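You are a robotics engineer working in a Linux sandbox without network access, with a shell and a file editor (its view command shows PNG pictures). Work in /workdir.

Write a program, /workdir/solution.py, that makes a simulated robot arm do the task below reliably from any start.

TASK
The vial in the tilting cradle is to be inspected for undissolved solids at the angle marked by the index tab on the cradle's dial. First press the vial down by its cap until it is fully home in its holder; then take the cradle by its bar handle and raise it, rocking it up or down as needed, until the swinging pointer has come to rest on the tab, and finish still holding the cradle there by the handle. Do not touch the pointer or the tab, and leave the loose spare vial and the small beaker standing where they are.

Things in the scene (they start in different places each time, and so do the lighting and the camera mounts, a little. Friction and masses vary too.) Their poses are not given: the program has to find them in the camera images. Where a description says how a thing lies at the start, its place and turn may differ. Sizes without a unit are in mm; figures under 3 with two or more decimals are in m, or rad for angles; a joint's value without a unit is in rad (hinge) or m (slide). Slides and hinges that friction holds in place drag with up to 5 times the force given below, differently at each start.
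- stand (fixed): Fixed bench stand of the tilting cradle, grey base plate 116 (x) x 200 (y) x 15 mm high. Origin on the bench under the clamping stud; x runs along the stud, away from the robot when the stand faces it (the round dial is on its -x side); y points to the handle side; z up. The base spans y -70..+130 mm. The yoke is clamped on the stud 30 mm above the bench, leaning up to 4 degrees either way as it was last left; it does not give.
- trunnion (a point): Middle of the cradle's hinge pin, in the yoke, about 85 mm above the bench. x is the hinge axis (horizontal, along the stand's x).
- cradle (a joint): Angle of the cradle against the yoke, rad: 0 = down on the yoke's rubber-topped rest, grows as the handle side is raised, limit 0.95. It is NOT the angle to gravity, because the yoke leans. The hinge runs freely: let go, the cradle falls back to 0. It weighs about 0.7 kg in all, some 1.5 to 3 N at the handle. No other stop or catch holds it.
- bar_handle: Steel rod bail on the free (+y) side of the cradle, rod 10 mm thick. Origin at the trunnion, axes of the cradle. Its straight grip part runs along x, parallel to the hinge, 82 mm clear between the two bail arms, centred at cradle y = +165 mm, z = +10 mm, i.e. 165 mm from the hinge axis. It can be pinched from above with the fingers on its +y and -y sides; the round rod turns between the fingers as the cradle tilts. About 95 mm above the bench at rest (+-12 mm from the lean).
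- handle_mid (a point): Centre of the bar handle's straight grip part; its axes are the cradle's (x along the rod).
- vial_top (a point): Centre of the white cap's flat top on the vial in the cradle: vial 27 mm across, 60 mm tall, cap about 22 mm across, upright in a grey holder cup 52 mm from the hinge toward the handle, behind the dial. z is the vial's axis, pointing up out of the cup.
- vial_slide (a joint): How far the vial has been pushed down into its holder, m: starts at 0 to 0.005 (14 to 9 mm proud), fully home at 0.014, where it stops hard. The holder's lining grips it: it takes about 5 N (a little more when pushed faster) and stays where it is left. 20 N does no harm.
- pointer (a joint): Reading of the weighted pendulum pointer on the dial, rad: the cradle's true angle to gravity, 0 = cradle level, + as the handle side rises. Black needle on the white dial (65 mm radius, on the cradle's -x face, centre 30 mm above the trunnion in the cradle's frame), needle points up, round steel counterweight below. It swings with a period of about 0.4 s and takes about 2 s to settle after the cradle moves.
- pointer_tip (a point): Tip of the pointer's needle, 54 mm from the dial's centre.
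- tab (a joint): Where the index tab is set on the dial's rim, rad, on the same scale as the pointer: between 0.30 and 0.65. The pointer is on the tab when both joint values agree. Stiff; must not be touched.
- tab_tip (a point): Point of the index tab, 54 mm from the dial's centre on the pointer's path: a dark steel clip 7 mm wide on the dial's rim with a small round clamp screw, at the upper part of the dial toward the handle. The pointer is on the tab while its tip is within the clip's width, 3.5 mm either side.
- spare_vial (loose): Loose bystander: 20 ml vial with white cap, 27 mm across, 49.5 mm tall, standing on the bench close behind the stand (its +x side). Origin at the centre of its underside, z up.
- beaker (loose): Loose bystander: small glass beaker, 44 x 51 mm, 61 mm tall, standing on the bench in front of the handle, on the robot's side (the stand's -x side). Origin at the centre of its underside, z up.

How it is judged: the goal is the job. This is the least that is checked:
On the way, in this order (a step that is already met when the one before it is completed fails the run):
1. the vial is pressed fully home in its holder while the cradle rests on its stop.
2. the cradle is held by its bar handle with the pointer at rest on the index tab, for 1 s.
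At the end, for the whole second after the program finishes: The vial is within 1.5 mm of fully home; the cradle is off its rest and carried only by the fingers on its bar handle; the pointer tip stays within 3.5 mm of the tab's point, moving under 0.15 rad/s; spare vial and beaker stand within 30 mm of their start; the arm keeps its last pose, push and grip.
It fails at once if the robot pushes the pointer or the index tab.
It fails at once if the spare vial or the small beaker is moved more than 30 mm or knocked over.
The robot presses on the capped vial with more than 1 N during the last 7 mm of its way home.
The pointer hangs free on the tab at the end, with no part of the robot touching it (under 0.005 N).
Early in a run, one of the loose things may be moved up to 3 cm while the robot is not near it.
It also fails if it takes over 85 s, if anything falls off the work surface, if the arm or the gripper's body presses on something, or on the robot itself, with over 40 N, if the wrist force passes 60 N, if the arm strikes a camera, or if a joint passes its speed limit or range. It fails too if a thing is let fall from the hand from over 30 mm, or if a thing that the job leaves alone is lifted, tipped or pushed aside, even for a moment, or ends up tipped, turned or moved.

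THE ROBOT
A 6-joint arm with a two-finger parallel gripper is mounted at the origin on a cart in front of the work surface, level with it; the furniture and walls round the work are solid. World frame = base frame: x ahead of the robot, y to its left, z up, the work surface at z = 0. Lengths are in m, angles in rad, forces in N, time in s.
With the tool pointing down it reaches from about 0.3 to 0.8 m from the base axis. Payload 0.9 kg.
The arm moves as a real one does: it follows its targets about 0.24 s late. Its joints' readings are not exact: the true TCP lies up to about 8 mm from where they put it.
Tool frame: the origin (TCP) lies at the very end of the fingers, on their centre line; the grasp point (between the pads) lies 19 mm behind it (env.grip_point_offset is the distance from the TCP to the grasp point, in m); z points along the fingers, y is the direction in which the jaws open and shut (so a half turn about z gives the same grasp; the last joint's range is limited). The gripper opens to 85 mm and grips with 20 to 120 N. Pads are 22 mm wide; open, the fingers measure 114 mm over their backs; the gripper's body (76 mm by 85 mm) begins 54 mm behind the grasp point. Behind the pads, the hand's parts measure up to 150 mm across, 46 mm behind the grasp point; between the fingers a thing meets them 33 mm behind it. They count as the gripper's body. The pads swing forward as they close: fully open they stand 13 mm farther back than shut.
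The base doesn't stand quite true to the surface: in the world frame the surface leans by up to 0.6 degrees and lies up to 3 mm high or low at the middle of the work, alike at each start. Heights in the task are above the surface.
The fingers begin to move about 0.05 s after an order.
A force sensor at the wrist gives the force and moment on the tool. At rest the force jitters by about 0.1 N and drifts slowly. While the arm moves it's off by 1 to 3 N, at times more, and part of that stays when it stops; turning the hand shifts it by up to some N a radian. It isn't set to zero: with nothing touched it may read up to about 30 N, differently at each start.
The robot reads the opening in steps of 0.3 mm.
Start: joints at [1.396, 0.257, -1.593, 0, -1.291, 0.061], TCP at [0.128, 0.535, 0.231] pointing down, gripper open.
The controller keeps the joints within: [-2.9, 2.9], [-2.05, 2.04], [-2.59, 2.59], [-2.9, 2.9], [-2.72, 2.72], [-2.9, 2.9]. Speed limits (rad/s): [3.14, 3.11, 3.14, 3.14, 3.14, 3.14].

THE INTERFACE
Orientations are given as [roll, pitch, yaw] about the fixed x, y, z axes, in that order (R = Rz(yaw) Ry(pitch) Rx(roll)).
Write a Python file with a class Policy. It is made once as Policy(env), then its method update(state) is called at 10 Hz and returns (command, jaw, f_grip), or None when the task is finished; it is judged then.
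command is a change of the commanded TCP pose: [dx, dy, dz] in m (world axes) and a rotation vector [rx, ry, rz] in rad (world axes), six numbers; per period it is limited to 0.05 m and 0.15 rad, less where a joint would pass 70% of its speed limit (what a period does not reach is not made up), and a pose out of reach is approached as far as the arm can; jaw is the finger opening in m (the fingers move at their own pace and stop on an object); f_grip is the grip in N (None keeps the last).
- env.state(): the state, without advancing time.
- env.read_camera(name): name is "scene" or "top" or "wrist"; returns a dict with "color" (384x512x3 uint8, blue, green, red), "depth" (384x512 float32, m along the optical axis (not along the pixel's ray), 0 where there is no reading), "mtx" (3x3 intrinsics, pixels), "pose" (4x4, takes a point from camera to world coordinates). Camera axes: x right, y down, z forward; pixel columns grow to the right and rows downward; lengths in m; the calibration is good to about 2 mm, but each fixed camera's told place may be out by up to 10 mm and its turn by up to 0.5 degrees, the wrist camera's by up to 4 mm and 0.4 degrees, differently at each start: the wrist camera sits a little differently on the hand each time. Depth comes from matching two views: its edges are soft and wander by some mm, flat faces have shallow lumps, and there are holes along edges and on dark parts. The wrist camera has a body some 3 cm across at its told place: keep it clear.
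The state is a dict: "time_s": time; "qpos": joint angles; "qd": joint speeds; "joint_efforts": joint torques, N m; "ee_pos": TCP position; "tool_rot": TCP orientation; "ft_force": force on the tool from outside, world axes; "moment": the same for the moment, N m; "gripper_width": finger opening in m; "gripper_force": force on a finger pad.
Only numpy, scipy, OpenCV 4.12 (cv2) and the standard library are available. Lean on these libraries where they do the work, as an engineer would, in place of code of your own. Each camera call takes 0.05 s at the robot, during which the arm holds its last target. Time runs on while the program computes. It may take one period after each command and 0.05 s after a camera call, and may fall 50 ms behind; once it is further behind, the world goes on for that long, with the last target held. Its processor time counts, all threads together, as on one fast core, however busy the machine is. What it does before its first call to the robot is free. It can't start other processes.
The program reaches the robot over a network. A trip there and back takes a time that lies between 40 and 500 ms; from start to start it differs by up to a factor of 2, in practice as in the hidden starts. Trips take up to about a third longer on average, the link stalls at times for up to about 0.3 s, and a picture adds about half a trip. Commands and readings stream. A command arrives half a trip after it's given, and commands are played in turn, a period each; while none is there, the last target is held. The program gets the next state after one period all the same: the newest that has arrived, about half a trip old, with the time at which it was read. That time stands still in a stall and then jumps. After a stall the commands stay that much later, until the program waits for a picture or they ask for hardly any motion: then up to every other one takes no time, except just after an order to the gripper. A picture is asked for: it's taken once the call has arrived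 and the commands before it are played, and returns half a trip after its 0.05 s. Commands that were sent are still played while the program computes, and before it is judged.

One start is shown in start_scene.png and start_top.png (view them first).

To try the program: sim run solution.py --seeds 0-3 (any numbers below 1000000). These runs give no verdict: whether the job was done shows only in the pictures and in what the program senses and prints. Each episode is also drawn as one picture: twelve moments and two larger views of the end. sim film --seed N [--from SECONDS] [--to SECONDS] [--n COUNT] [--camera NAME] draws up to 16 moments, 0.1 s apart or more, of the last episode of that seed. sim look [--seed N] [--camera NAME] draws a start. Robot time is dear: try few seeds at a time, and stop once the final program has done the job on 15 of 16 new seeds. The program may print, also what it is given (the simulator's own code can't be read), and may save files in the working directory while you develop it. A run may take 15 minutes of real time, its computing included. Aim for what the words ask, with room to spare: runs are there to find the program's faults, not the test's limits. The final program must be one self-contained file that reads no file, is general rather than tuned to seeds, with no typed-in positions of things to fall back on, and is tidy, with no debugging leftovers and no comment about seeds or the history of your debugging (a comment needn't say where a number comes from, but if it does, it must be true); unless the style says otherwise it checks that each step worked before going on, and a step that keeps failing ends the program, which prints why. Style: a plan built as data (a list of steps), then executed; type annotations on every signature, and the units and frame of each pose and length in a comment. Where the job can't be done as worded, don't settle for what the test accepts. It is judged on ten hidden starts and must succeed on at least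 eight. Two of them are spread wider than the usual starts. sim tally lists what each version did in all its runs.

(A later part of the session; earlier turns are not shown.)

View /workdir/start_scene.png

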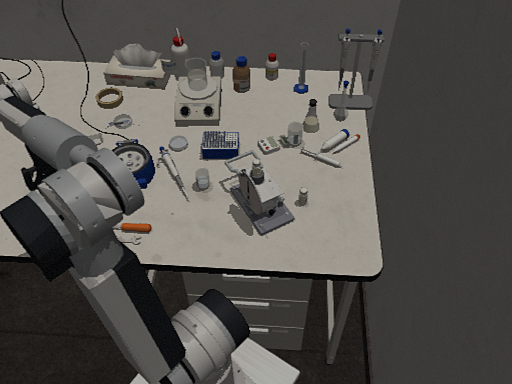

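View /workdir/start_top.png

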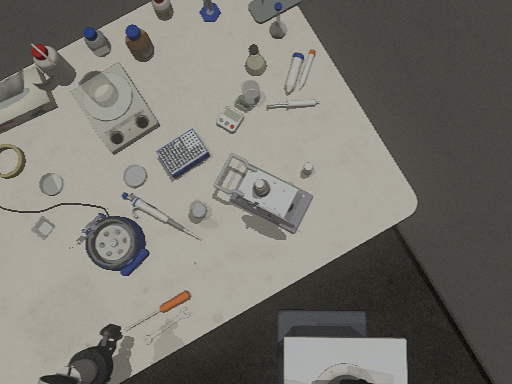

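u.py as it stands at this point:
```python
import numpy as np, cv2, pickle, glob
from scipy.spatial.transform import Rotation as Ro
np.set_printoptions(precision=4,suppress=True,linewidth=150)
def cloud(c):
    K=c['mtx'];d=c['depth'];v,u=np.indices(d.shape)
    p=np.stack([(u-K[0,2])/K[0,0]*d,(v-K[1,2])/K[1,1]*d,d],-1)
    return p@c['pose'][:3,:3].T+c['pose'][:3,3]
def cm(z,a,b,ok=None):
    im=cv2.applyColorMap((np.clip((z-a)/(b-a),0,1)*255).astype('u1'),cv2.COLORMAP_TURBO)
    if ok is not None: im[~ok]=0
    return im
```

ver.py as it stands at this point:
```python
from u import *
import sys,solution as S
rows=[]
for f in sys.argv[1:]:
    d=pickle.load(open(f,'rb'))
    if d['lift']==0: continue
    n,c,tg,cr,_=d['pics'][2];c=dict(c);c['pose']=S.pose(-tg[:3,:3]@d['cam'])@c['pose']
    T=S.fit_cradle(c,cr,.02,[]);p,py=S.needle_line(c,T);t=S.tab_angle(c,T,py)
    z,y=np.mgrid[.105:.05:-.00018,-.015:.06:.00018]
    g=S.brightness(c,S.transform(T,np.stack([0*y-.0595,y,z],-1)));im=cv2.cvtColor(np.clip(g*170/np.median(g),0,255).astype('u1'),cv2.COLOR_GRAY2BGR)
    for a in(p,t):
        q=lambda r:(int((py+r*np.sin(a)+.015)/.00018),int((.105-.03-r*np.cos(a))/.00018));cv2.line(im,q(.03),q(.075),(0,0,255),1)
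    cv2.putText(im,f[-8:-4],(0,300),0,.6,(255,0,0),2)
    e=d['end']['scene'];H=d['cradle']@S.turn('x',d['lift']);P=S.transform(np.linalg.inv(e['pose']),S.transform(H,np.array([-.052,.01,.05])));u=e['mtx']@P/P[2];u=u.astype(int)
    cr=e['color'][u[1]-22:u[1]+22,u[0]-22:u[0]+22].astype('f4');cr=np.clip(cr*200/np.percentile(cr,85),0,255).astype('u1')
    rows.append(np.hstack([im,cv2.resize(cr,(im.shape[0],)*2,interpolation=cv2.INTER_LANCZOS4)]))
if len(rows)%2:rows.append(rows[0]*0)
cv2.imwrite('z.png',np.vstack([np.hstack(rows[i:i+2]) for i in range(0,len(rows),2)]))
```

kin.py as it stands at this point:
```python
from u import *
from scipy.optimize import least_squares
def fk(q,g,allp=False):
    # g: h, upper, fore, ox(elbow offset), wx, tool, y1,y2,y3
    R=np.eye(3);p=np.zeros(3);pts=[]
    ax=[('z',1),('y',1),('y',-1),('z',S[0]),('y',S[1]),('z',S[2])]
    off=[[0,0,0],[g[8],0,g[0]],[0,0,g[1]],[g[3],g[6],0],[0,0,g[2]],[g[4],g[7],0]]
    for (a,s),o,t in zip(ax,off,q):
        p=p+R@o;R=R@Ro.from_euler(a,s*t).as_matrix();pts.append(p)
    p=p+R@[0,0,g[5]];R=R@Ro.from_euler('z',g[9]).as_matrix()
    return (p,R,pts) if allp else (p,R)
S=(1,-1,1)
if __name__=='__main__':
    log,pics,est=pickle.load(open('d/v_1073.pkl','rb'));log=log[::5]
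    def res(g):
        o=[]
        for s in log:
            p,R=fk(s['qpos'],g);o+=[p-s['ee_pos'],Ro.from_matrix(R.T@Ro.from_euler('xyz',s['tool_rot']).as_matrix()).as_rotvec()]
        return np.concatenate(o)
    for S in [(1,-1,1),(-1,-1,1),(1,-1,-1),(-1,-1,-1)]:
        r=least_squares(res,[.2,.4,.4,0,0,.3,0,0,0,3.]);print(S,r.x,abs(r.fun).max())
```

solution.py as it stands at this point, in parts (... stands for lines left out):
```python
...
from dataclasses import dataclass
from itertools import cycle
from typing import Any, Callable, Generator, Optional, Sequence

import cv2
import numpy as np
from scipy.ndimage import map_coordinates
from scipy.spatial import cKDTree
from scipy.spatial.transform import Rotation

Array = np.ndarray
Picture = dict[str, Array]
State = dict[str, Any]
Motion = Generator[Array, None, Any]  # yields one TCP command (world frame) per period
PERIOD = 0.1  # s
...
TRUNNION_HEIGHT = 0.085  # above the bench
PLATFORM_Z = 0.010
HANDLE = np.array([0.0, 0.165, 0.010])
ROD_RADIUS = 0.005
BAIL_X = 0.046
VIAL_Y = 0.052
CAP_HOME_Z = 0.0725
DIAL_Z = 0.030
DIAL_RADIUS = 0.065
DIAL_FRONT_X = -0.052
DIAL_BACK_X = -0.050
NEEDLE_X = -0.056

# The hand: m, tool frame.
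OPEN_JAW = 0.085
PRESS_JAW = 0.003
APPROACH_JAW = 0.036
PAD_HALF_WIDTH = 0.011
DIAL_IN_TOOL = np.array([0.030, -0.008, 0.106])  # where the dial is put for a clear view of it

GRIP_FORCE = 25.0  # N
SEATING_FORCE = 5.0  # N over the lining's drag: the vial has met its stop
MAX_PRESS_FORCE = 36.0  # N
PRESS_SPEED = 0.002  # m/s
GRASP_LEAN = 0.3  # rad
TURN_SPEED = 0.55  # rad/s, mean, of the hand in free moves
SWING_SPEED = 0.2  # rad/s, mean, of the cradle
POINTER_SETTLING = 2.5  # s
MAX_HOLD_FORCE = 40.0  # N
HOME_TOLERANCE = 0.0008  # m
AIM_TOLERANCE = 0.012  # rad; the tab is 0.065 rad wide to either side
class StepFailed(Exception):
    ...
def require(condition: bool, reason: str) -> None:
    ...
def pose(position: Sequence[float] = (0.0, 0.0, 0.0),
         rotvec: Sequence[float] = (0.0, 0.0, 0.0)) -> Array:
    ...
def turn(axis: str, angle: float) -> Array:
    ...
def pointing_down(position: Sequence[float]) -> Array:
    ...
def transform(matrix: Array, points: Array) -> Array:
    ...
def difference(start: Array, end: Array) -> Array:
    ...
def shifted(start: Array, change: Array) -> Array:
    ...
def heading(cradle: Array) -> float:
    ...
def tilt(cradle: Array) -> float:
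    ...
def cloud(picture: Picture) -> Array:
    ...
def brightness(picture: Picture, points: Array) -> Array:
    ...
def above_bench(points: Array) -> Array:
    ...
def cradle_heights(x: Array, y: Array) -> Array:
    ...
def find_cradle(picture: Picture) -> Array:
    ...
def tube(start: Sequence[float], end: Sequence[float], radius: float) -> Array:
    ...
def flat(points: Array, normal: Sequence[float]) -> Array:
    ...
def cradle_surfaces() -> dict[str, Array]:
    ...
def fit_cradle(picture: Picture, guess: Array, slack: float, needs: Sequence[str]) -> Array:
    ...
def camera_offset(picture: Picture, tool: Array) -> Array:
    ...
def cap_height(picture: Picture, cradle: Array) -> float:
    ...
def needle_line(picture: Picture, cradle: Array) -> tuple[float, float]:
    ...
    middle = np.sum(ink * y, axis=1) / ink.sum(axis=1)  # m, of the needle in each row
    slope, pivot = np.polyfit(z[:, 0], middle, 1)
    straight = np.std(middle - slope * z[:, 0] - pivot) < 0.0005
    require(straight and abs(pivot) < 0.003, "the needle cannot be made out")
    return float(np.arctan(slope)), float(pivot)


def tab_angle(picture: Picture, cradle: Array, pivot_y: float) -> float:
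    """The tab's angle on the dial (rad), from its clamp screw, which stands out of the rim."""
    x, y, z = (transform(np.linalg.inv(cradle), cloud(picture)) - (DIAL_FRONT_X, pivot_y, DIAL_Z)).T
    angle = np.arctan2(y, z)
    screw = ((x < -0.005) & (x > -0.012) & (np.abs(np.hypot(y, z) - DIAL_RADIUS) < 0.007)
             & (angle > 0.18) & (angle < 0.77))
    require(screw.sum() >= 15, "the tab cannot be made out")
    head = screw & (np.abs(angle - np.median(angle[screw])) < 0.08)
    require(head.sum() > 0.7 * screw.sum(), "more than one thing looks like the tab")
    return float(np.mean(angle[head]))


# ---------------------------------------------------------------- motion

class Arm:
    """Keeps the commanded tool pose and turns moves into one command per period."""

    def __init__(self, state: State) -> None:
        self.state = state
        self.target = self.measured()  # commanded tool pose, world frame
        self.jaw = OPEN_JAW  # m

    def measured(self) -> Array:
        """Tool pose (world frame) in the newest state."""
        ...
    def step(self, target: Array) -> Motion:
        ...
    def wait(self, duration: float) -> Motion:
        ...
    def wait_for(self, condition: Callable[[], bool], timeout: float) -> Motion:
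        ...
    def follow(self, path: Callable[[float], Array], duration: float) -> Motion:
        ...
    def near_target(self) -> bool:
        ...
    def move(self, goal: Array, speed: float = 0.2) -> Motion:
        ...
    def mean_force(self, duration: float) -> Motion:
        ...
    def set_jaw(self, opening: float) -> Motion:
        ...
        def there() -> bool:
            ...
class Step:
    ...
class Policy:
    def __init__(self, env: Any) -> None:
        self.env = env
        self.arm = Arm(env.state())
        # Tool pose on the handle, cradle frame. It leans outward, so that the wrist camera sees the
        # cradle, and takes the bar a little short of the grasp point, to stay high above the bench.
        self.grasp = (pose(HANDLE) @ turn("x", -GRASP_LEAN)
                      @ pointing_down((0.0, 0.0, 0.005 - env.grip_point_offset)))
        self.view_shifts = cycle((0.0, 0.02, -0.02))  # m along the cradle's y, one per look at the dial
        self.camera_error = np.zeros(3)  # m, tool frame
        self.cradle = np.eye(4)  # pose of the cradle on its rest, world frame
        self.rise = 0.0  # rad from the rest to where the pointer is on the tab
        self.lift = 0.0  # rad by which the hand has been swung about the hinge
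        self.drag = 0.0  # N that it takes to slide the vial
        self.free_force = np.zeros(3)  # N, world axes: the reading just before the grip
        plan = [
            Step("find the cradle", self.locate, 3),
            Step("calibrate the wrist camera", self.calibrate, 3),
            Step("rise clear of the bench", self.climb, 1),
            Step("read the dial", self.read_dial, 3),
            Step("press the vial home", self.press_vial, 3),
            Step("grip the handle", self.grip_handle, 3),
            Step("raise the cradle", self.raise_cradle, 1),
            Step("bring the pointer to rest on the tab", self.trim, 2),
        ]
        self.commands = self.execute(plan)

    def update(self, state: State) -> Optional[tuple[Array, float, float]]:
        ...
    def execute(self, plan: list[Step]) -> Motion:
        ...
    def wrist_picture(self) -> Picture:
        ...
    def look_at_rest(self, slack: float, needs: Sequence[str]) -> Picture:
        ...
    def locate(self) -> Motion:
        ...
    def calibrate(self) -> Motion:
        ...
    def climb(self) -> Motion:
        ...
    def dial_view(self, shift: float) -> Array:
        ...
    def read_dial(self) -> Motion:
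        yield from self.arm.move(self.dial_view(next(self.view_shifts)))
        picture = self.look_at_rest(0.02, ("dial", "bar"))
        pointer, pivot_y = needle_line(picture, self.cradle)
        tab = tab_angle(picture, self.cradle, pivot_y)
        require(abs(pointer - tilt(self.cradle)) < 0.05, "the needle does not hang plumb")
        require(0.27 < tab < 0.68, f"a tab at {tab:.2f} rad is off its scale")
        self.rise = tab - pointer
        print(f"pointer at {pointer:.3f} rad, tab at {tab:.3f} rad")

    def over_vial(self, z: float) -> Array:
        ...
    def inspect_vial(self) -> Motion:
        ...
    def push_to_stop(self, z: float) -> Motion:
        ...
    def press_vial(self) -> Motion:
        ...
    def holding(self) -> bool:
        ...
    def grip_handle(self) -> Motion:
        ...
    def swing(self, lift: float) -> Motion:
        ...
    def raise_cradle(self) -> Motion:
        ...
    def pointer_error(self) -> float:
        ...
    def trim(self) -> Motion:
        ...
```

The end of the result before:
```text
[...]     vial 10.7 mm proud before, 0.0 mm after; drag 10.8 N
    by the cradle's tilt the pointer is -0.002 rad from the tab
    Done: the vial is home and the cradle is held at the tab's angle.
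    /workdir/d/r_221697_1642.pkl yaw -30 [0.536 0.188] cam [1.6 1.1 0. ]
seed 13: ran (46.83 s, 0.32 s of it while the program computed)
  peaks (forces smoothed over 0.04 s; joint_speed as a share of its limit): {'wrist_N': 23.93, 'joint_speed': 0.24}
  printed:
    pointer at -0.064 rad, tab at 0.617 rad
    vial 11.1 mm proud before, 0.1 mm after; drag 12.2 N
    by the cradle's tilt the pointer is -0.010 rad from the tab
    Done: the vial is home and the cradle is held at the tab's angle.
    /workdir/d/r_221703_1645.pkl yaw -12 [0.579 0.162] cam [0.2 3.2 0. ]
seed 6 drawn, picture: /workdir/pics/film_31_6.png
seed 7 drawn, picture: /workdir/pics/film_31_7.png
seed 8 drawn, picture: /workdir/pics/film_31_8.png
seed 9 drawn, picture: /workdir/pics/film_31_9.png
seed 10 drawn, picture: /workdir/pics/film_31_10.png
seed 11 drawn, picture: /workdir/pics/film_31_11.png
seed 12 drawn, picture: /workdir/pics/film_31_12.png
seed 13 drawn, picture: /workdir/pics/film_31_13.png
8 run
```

```bash
cd /workdir; cat > plumb.py <<'E'
from u import *
import sys,solution as S
from scipy.optimize import minimize
def needle(c,T):
    # darkest upright line through the dial plane, in a level frame at the dial's centre
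    L=S.pose(S.transform(T,np.array([-.056,0,.03])),(0,0,S.heading(T)))
    r=np.r_[np.arange(-.018,-.008,.001),np.arange(.009,.046,.001)]
    def f(v):
        a,y,z=v[...,0,None],v[...,1,None],v[...,2,None]
        g=lambda d:S.brightness(c,S.transform(L,np.stack([0*(a+r),y+d+r*np.sin(a),z+r*np.cos(a)],-1)))
        return (g(0)/(1+np.minimum(g(.007),g(-.007)))).mean(-1)
    G=np.stack(np.meshgrid(np.arange(-.15,.15,.005),np.arange(-.025,.025,.0004),np.arange(-.03,.03,.002),indexing='ij'),-1).reshape(-1,3)
    v=f(G);k=np.argsort(v)[:12];return G[k].mean(0),v.min()
for f in sys.argv[1:]:
    d=pickle.load(open(f,'rb'))
    if d['lift']==0: continue
    a,s=needle(d['first'],d['cradle']);b,s2=needle(d['end']['scene'],d['cradle']@S.turn('x',d['lift']))
    print(f,a,b,'%.2f %.2f change %.3f'%(s,s2,b[0]-a[0]))
E
python3 plumb.py d/r_*; python3 - <<'E'
from u import *
ims=[]
for f in sorted(glob.glob('d/r_*')):
    d=pickle.load(open(f,'rb'));ims.append(d['pics'][2][1]['color'])
cv2.imwrite('z2.png',np.vstack([np.hstack(ims[:4]),np.hstack(ims[4:8])]))
E
python3 ver.py $(ls d/r_* | grep -v 1593)
```

View /workdir/z2.png

View /workdir/z.png

```text
d/r_221643_1593.pkl [0.0067 0.0029 0.0112] [-0.0021  0.0026  0.0118] 0.46 0.40 change -0.009
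d/r_221648_1597.pkl [ 0.055  -0.0186  0.028 ] [-0.0133 -0.0169  0.0253] 0.62 0.44 change -0.068
d/r_221649_1594.pkl [-0.0133  0.0078 -0.0152] [-0.0175  0.0088 -0.0153] 0.68 0.72 change -0.004
d/r_221659_1626.pkl [0.0025 0.0035 0.016 ] [0.0242 0.0028 0.0158] 0.49 0.40 change 0.022
d/r_221697_1642.pkl [ 0.085  -0.0174  0.019 ] [-0.0212 -0.0148  0.0152] 0.89 0.83 change -0.106
d/r_221698_1634.pkl [-0.0621  0.0129 -0.0297] [-0.0492  0.0125 -0.0292] 0.35 0.35 change 0.013
d/r_221703_1645.pkl [ 0.0217 -0.0016  0.0018] [-0.0271 -0.0005  0.0015] 0.14 0.29 change -0.049
```

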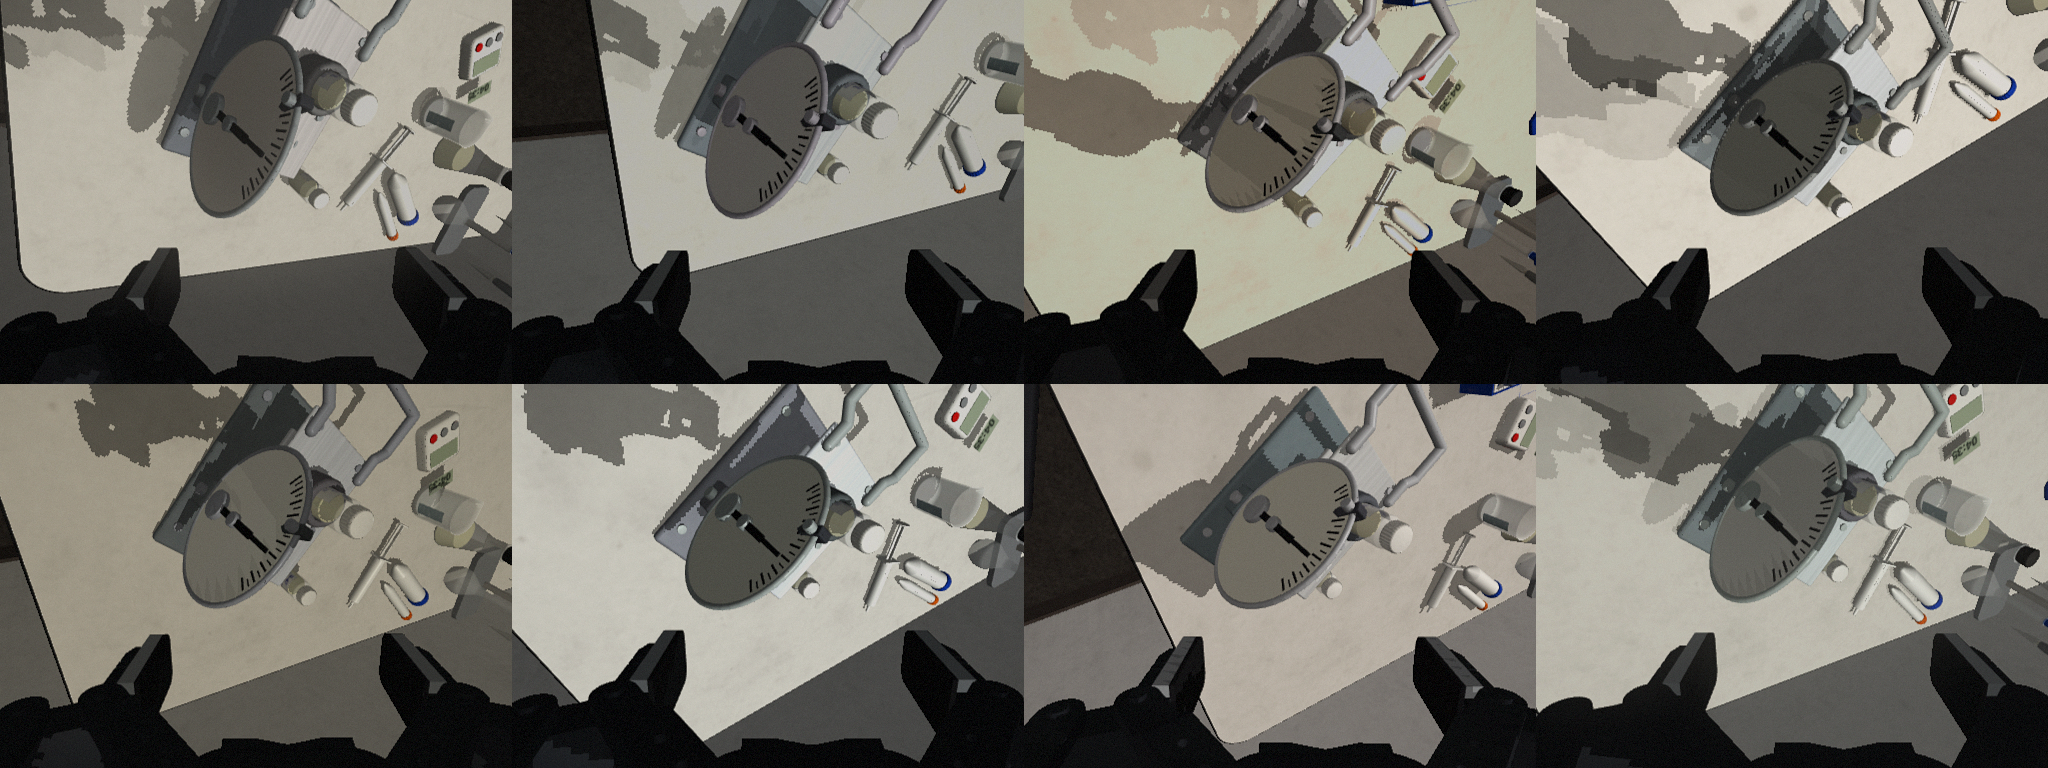

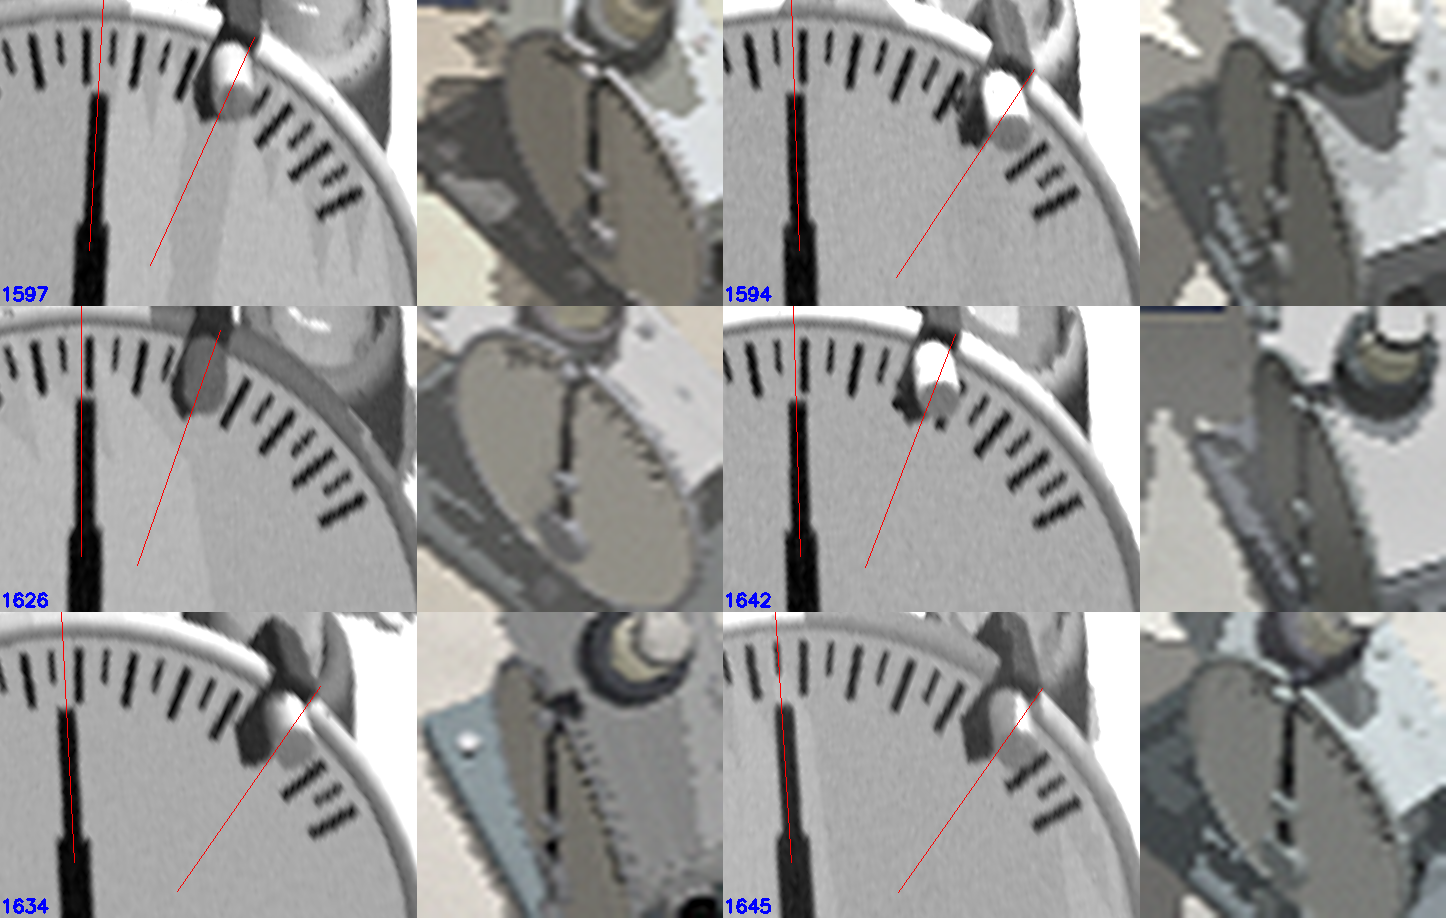

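```bash
cd /workdir; cat > tabg.py <<'E'
from u import *
import solution as S
def views():
    for f in sorted(glob.glob('d/r_*'))+sorted(glob.glob('d/old/r_*')):
        d=pickle.load(open(f,'rb'));n,c,tg,cr,_=d['pics'][2];c=dict(c);c['pose']=S.pose(-tg[:3,:3]@d['cam'])@c['pose']
        T=S.fit_cradle(c,cr,.02,[]);yield f[-8:-4],c,T
if __name__=='__main__':
  rows=[]
  for f,c,T in list(views()):
    p,py=S.needle_line(c,T);t=S.tab_angle(c,T,py)
    F=T@S.pose((0,py,.03))@S.turn('x',-t);print(f,round(py*1e3,2),round(p-S.tilt(T),4),round(t,3),(np.linalg.inv(T)@c['pose'])[:3,3])
    P=S.transform(np.linalg.inv(F),S.cloud(c));P=P[(abs(P[:,1])<.0125)&(abs(P[:,2]-.0625)<.0125)&(abs(P[:,0]+.0525)<.0125)];r=[]
    for i,j,oi,oj,m in((1,0,0,-.0525,P[:,2]>.059),(2,0,.0625,-.0525,abs(P[:,1])<.003),(1,2,0,.0625,P[:,0]<-.056)):
        im=np.zeros((200,200),'u1');im[100]=80;im[:,100]=80;im[:,0]=200;im[0]=200
        for q in P[m]:cv2.circle(im,(int(100+(q[i]-oi)*8000),int(100-(q[j]-oj)*8000)),1,255,-1)
        r.append(im)
    z,y=np.mgrid[.075:.05:-.000125,-.0125:.0125:.000125][:,:200,:200]
    for x in(-.052,-.055,-.058,-.060,-.062):
        g=S.brightness(c,S.transform(F,np.stack([0*y+x,y,z],-1)));g=np.clip(g*130/np.median(g),0,255).astype('u1');g[:,100]=255;g[100,::4]=255;r.append(g)
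    rows.append(np.hstack(r))
  cv2.imwrite('z.png',np.vstack(rows[:9]))
E
python3 tabg.py
```

View /workdir/z.png

```text
1596 -0.86 -0.0143 0.616 [-0.1801  0.0489  0.2555]
1593 -0.54 0.0006 0.519 [-0.1885  0.0459  0.2528]
1597 -0.44 0.0022 0.43 [-0.1907  0.0159  0.2578]
1594 -0.41 0.0095 0.588 [-0.1899 -0.0057  0.2587]
1626 -0.41 0.0025 0.342 [-0.1965  0.0213  0.2605]
1642 -0.27 0.0037 0.371 [-0.1956 -0.0025  0.256 ]
1634 -0.12 0.0029 0.608 [-0.2055 -0.0146  0.2569]
1645 -0.82 -0.0076 0.617 [-0.1855  0.0014  0.2562]
1390 -0.52 0.0043 0.44 [-0.1988  0.0157  0.2587]
1389 -0.29 0.0073 0.608 [-0.1897  0.0176  0.2552]
1466 -0.72 0.0018 0.436 [-0.1897 -0.0105  0.2572]
1464 -0.75 0.0036 0.544 [-0.1899  0.0248  0.258 ]
```

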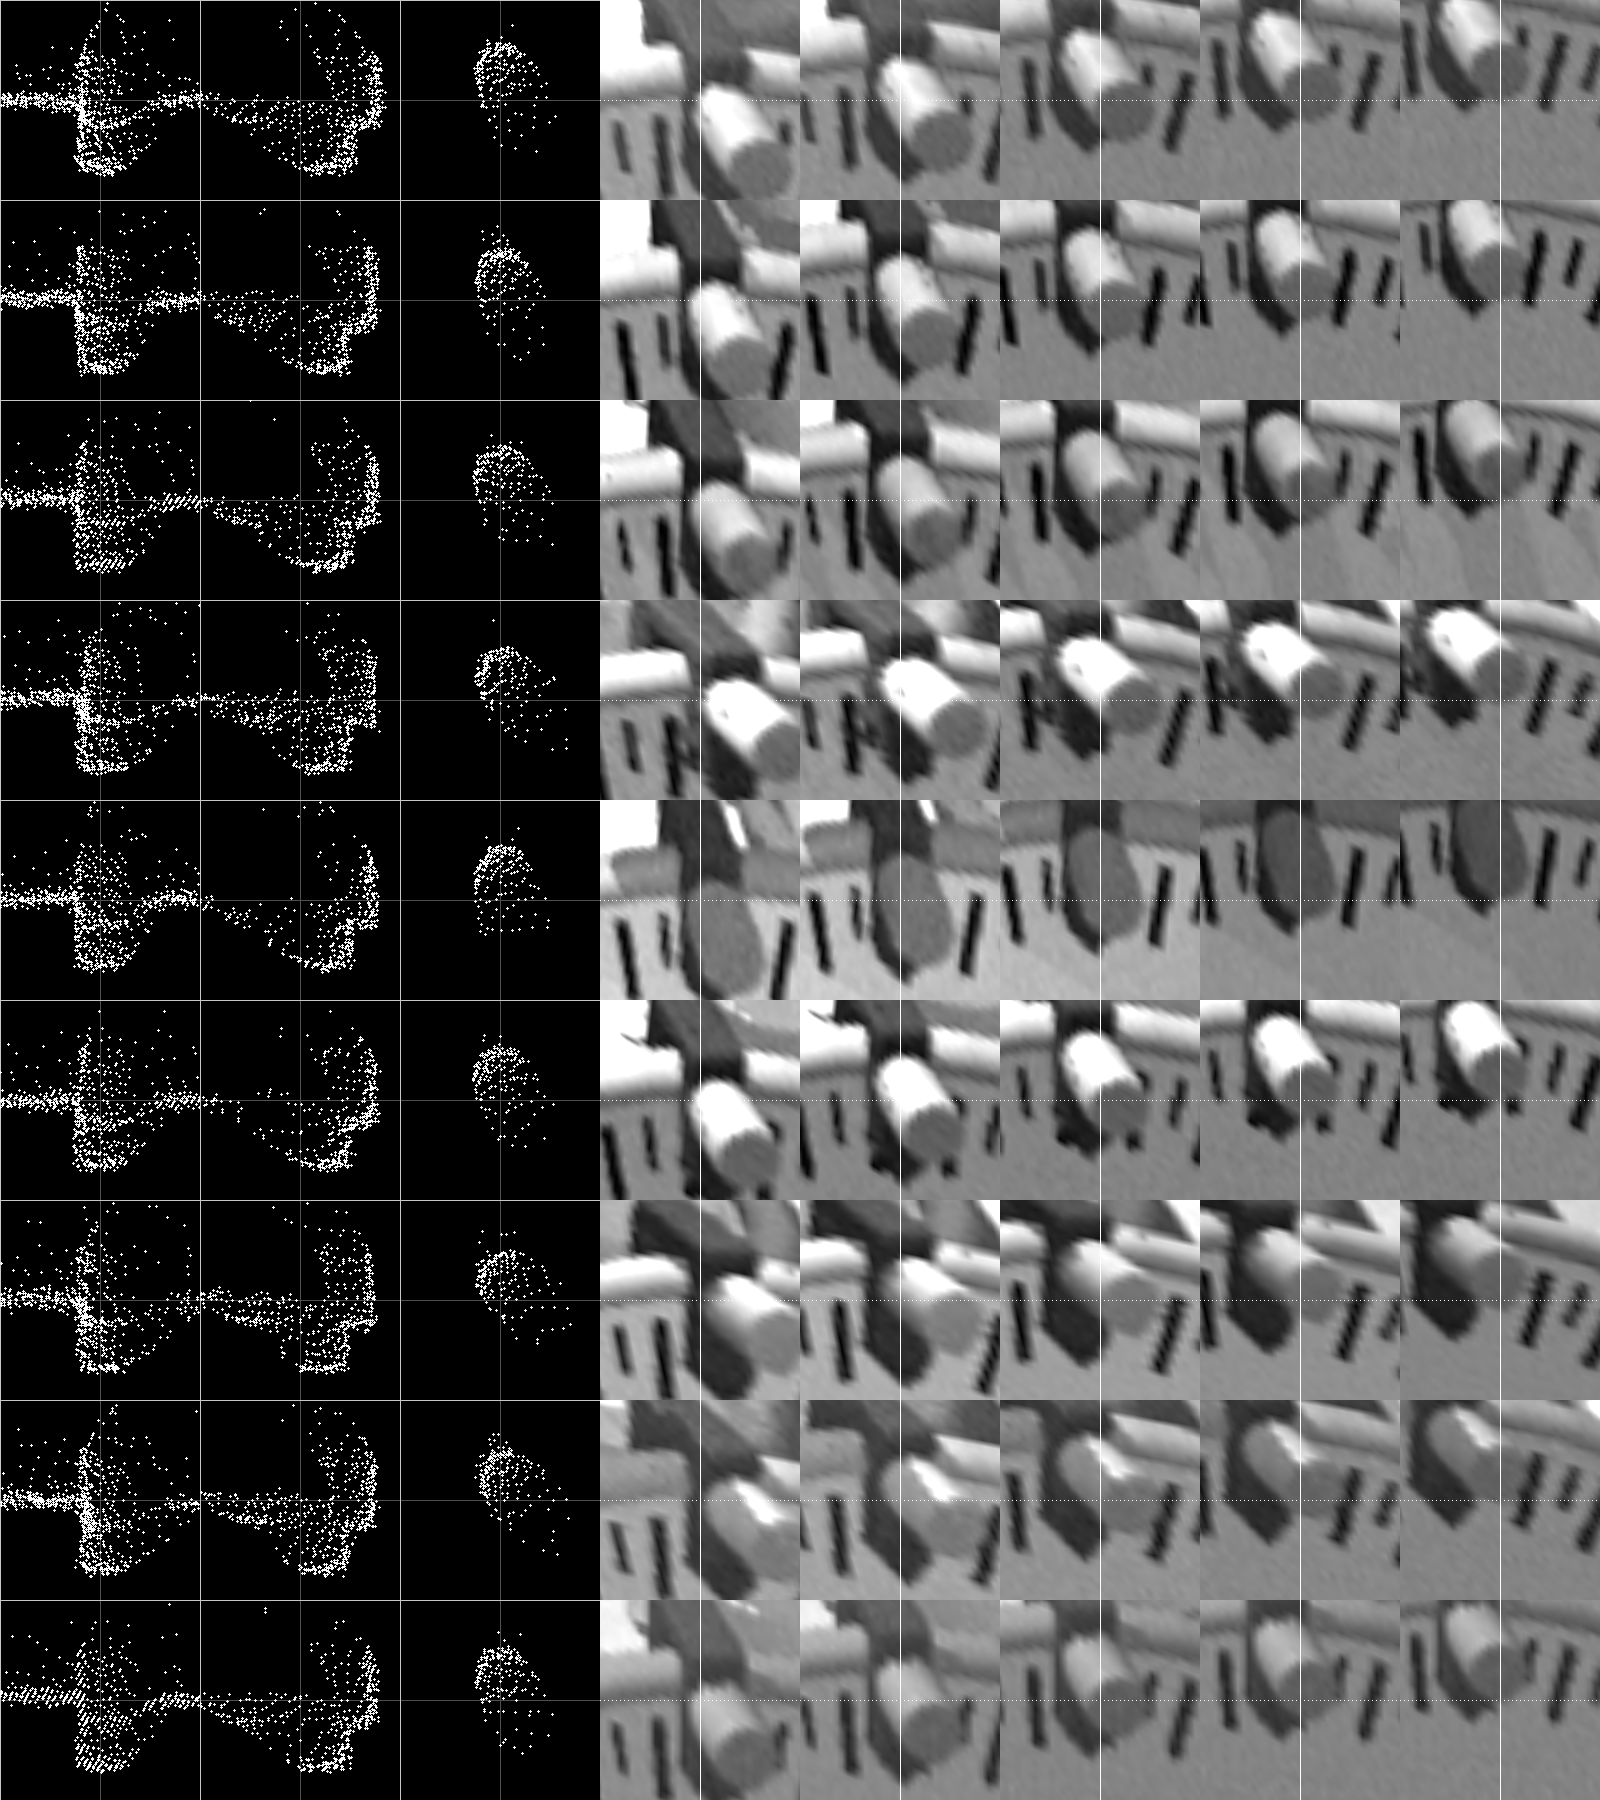

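```bash
cd /workdir; python3 - <<'E'
s=open('solution.py').read()
a=s.index('def tab_angle');b=s.index('\n\n# ---------------------------------------------------------------- motion')
s=s[:a]+'''def tab_angle(picture: Picture, cradle: Array, pivot_y: float) -> float:
    """The tab's angle on the dial (rad), from its clamp screw, which stands out of the rim."""
    x, y, z = (transform(np.linalg.inv(cradle), cloud(picture)) - (DIAL_FRONT_X, pivot_y, DIAL_Z)).T
    angle = np.arctan2(y, z)
    proud = ((x < -0.0045) & (x > -SCREW_HEIGHT - 0.003) & (np.abs(np.hypot(y, z) - DIAL_RADIUS) < 0.006)
             & (angle > 0.18) & (angle < 0.77))
    require(proud.sum() >= 20, "the tab cannot be made out")
    head = proud & (np.abs(angle - np.median(angle[proud])) < 0.09)
    require(head.sum() > 0.7 * proud.sum(), "more than one thing looks like the tab")
    x, y, z = x[head], y[head], z[head]

    def misfit(centre: Array) -> Array:
        """Distances (m) of the points from a screw head at centre (y, z in m from the pivot)."""
        return np.maximum(np.hypot(y - centre[0], z - centre[1]) - SCREW_RADIUS, -x - SCREW_HEIGHT)

    centre = least_squares(misfit, [y.mean(), z.mean()], loss="cauchy", f_scale=0.0005, x_scale=0.001).x
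    require(abs(np.hypot(*centre) - DIAL_RADIUS) < 0.003, "the tab's screw is not on the dial's rim")
    return float(np.arctan2(*centre))
'''+s[b:]
s=s.replace('NEEDLE_X = -0.056\n','NEEDLE_X = -0.056\nSCREW_RADIUS = 0.0035  # of the tab\'s clamp screw\nSCREW_HEIGHT = 0.009  # over the dial\'s face\n')
s=s.replace('from scipy.spatial import','from scipy.optimize import least_squares\nfrom scipy.spatial import')
s=s.replace('0.02, ("dial", "bar"))','0.02, ("dial", "platform", "vial"))')
s=s.replace('self.dial_view(next(self.view_shifts))','self.dial_view(next(self.view_shifts))').replace('cycle((0.0, 0.02, -0.02))','cycle((0.025, 0.0, 0.05))')
open('solution.py','w').write(s)
E
python3 tabg.py; python3 - <<'E'
from tabg import *
rng=np.random.default_rng(0)
for f,c,T in views():
    e=[]
    for k in range(12):
        try:
            U=S.fit_cradle(c,T@S.pose(rng.uniform(-.013,.013,3),rng.uniform(-.09,.09,3)*[1,.1,1]),.02,("dial","platform","vial"));p,py=S.needle_line(c,U);e.append(S.tab_angle(c,U,py)-p)
        except S.StepFailed as x: print(x)
    print(f,np.mean(e).round(3),np.ptp(e).round(4))
E
cat solution.py > exp.py; cat >> exp.py <<'E'
_P=Policy
class Policy(_P):
    def execute(s,plan):
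        plan=[p for p in plan if 'press' not in p.name and 'bring' not in p.name]
        plan.insert(4,Step('look',s.inspect_vial,1))
        return super().execute(plan+[Step('back',s.back,1),Step('read',s.read_dial,1)])
    def back(s):
        s.view_shifts=cycle((0.025,))
        yield from s.swing(0.0)
        yield from s.arm.set_jaw(APPROACH_JAW)
        yield from s.arm.move(s.cradle@s.grasp@pose((0,0,-.06)),.06)
        yield from s.arm.move(s.cradle@pointing_down((0,.13,.17)))
        s.arm.jaw=OPEN_JAW
E
sim run exp.py --seeds 8-9
```

View /workdir/z.png

```text
1596 -0.86 -0.0143 0.626 [-0.1801  0.0489  0.2555]
1593 -0.54 0.0006 0.528 [-0.1885  0.0459  0.2528]
1597 -0.44 0.0022 0.438 [-0.1907  0.0159  0.2578]
1594 -0.41 0.0095 0.602 [-0.1899 -0.0057  0.2587]
1626 -0.41 0.0025 0.351 [-0.1965  0.0213  0.2605]
1642 -0.27 0.0037 0.378 [-0.1956 -0.0025  0.256 ]
1634 -0.12 0.0029 0.625 [-0.2055 -0.0146  0.2569]
1645 -0.82 -0.0076 0.635 [-0.1855  0.0014  0.2562]
1390 -0.52 0.0043 0.45 [-0.1988  0.0157  0.2587]
1389 -0.29 0.0073 0.621 [-0.1897  0.0176  0.2552]
1466 -0.72 0.0018 0.447 [-0.1897 -0.0105  0.2572]
1464 -0.75 0.0036 0.556 [-0.1899  0.0248  0.258 ]
1596 0.599 0.0019
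1593 0.458 0.0007
1597 0.385 0.0007
1594 0.631 0.0013
1626 0.349 0.001
1642 0.406 0.0008
1634 0.677 0.0018
1645 0.699 0.0025
1390 0.479 0.0013
1389 0.581 0.0011
1466 0.51 0.0016
1464 0.538 0.0011
seed 8: ran (40.23 s, 0.32 s of it while the program computed)
  peaks (forces smoothed over 0.04 s; joint_speed as a share of its limit): {'wrist_N': 12.7, 'joint_speed': 0.27}
  printed:
    pointer at 0.052 rad, tab at 0.441 rad
    pointer at 0.052 rad, tab at 0.434 rad
    Done: the vial is home and the cradle is held at the tab's angle.
seed 9: ran (40.45 s, 0.27 s of it while the program computed)
  peaks (forces smoothed over 0.04 s; joint_speed as a share of its limit): {'wrist_N': 16.78, 'joint_speed': 0.38}
  printed:
    pointer at 0.024 rad, tab at 0.626 rad
    pointer at 0.029 rad, tab at 0.621 rad
    Done: the vial is home and the cradle is held at the tab's angle.
seed 8 drawn, picture: /workdir/pics/film_33_8.png
seed 9 drawn, picture: /workdir/pics/film_33_9.png
2 run
```

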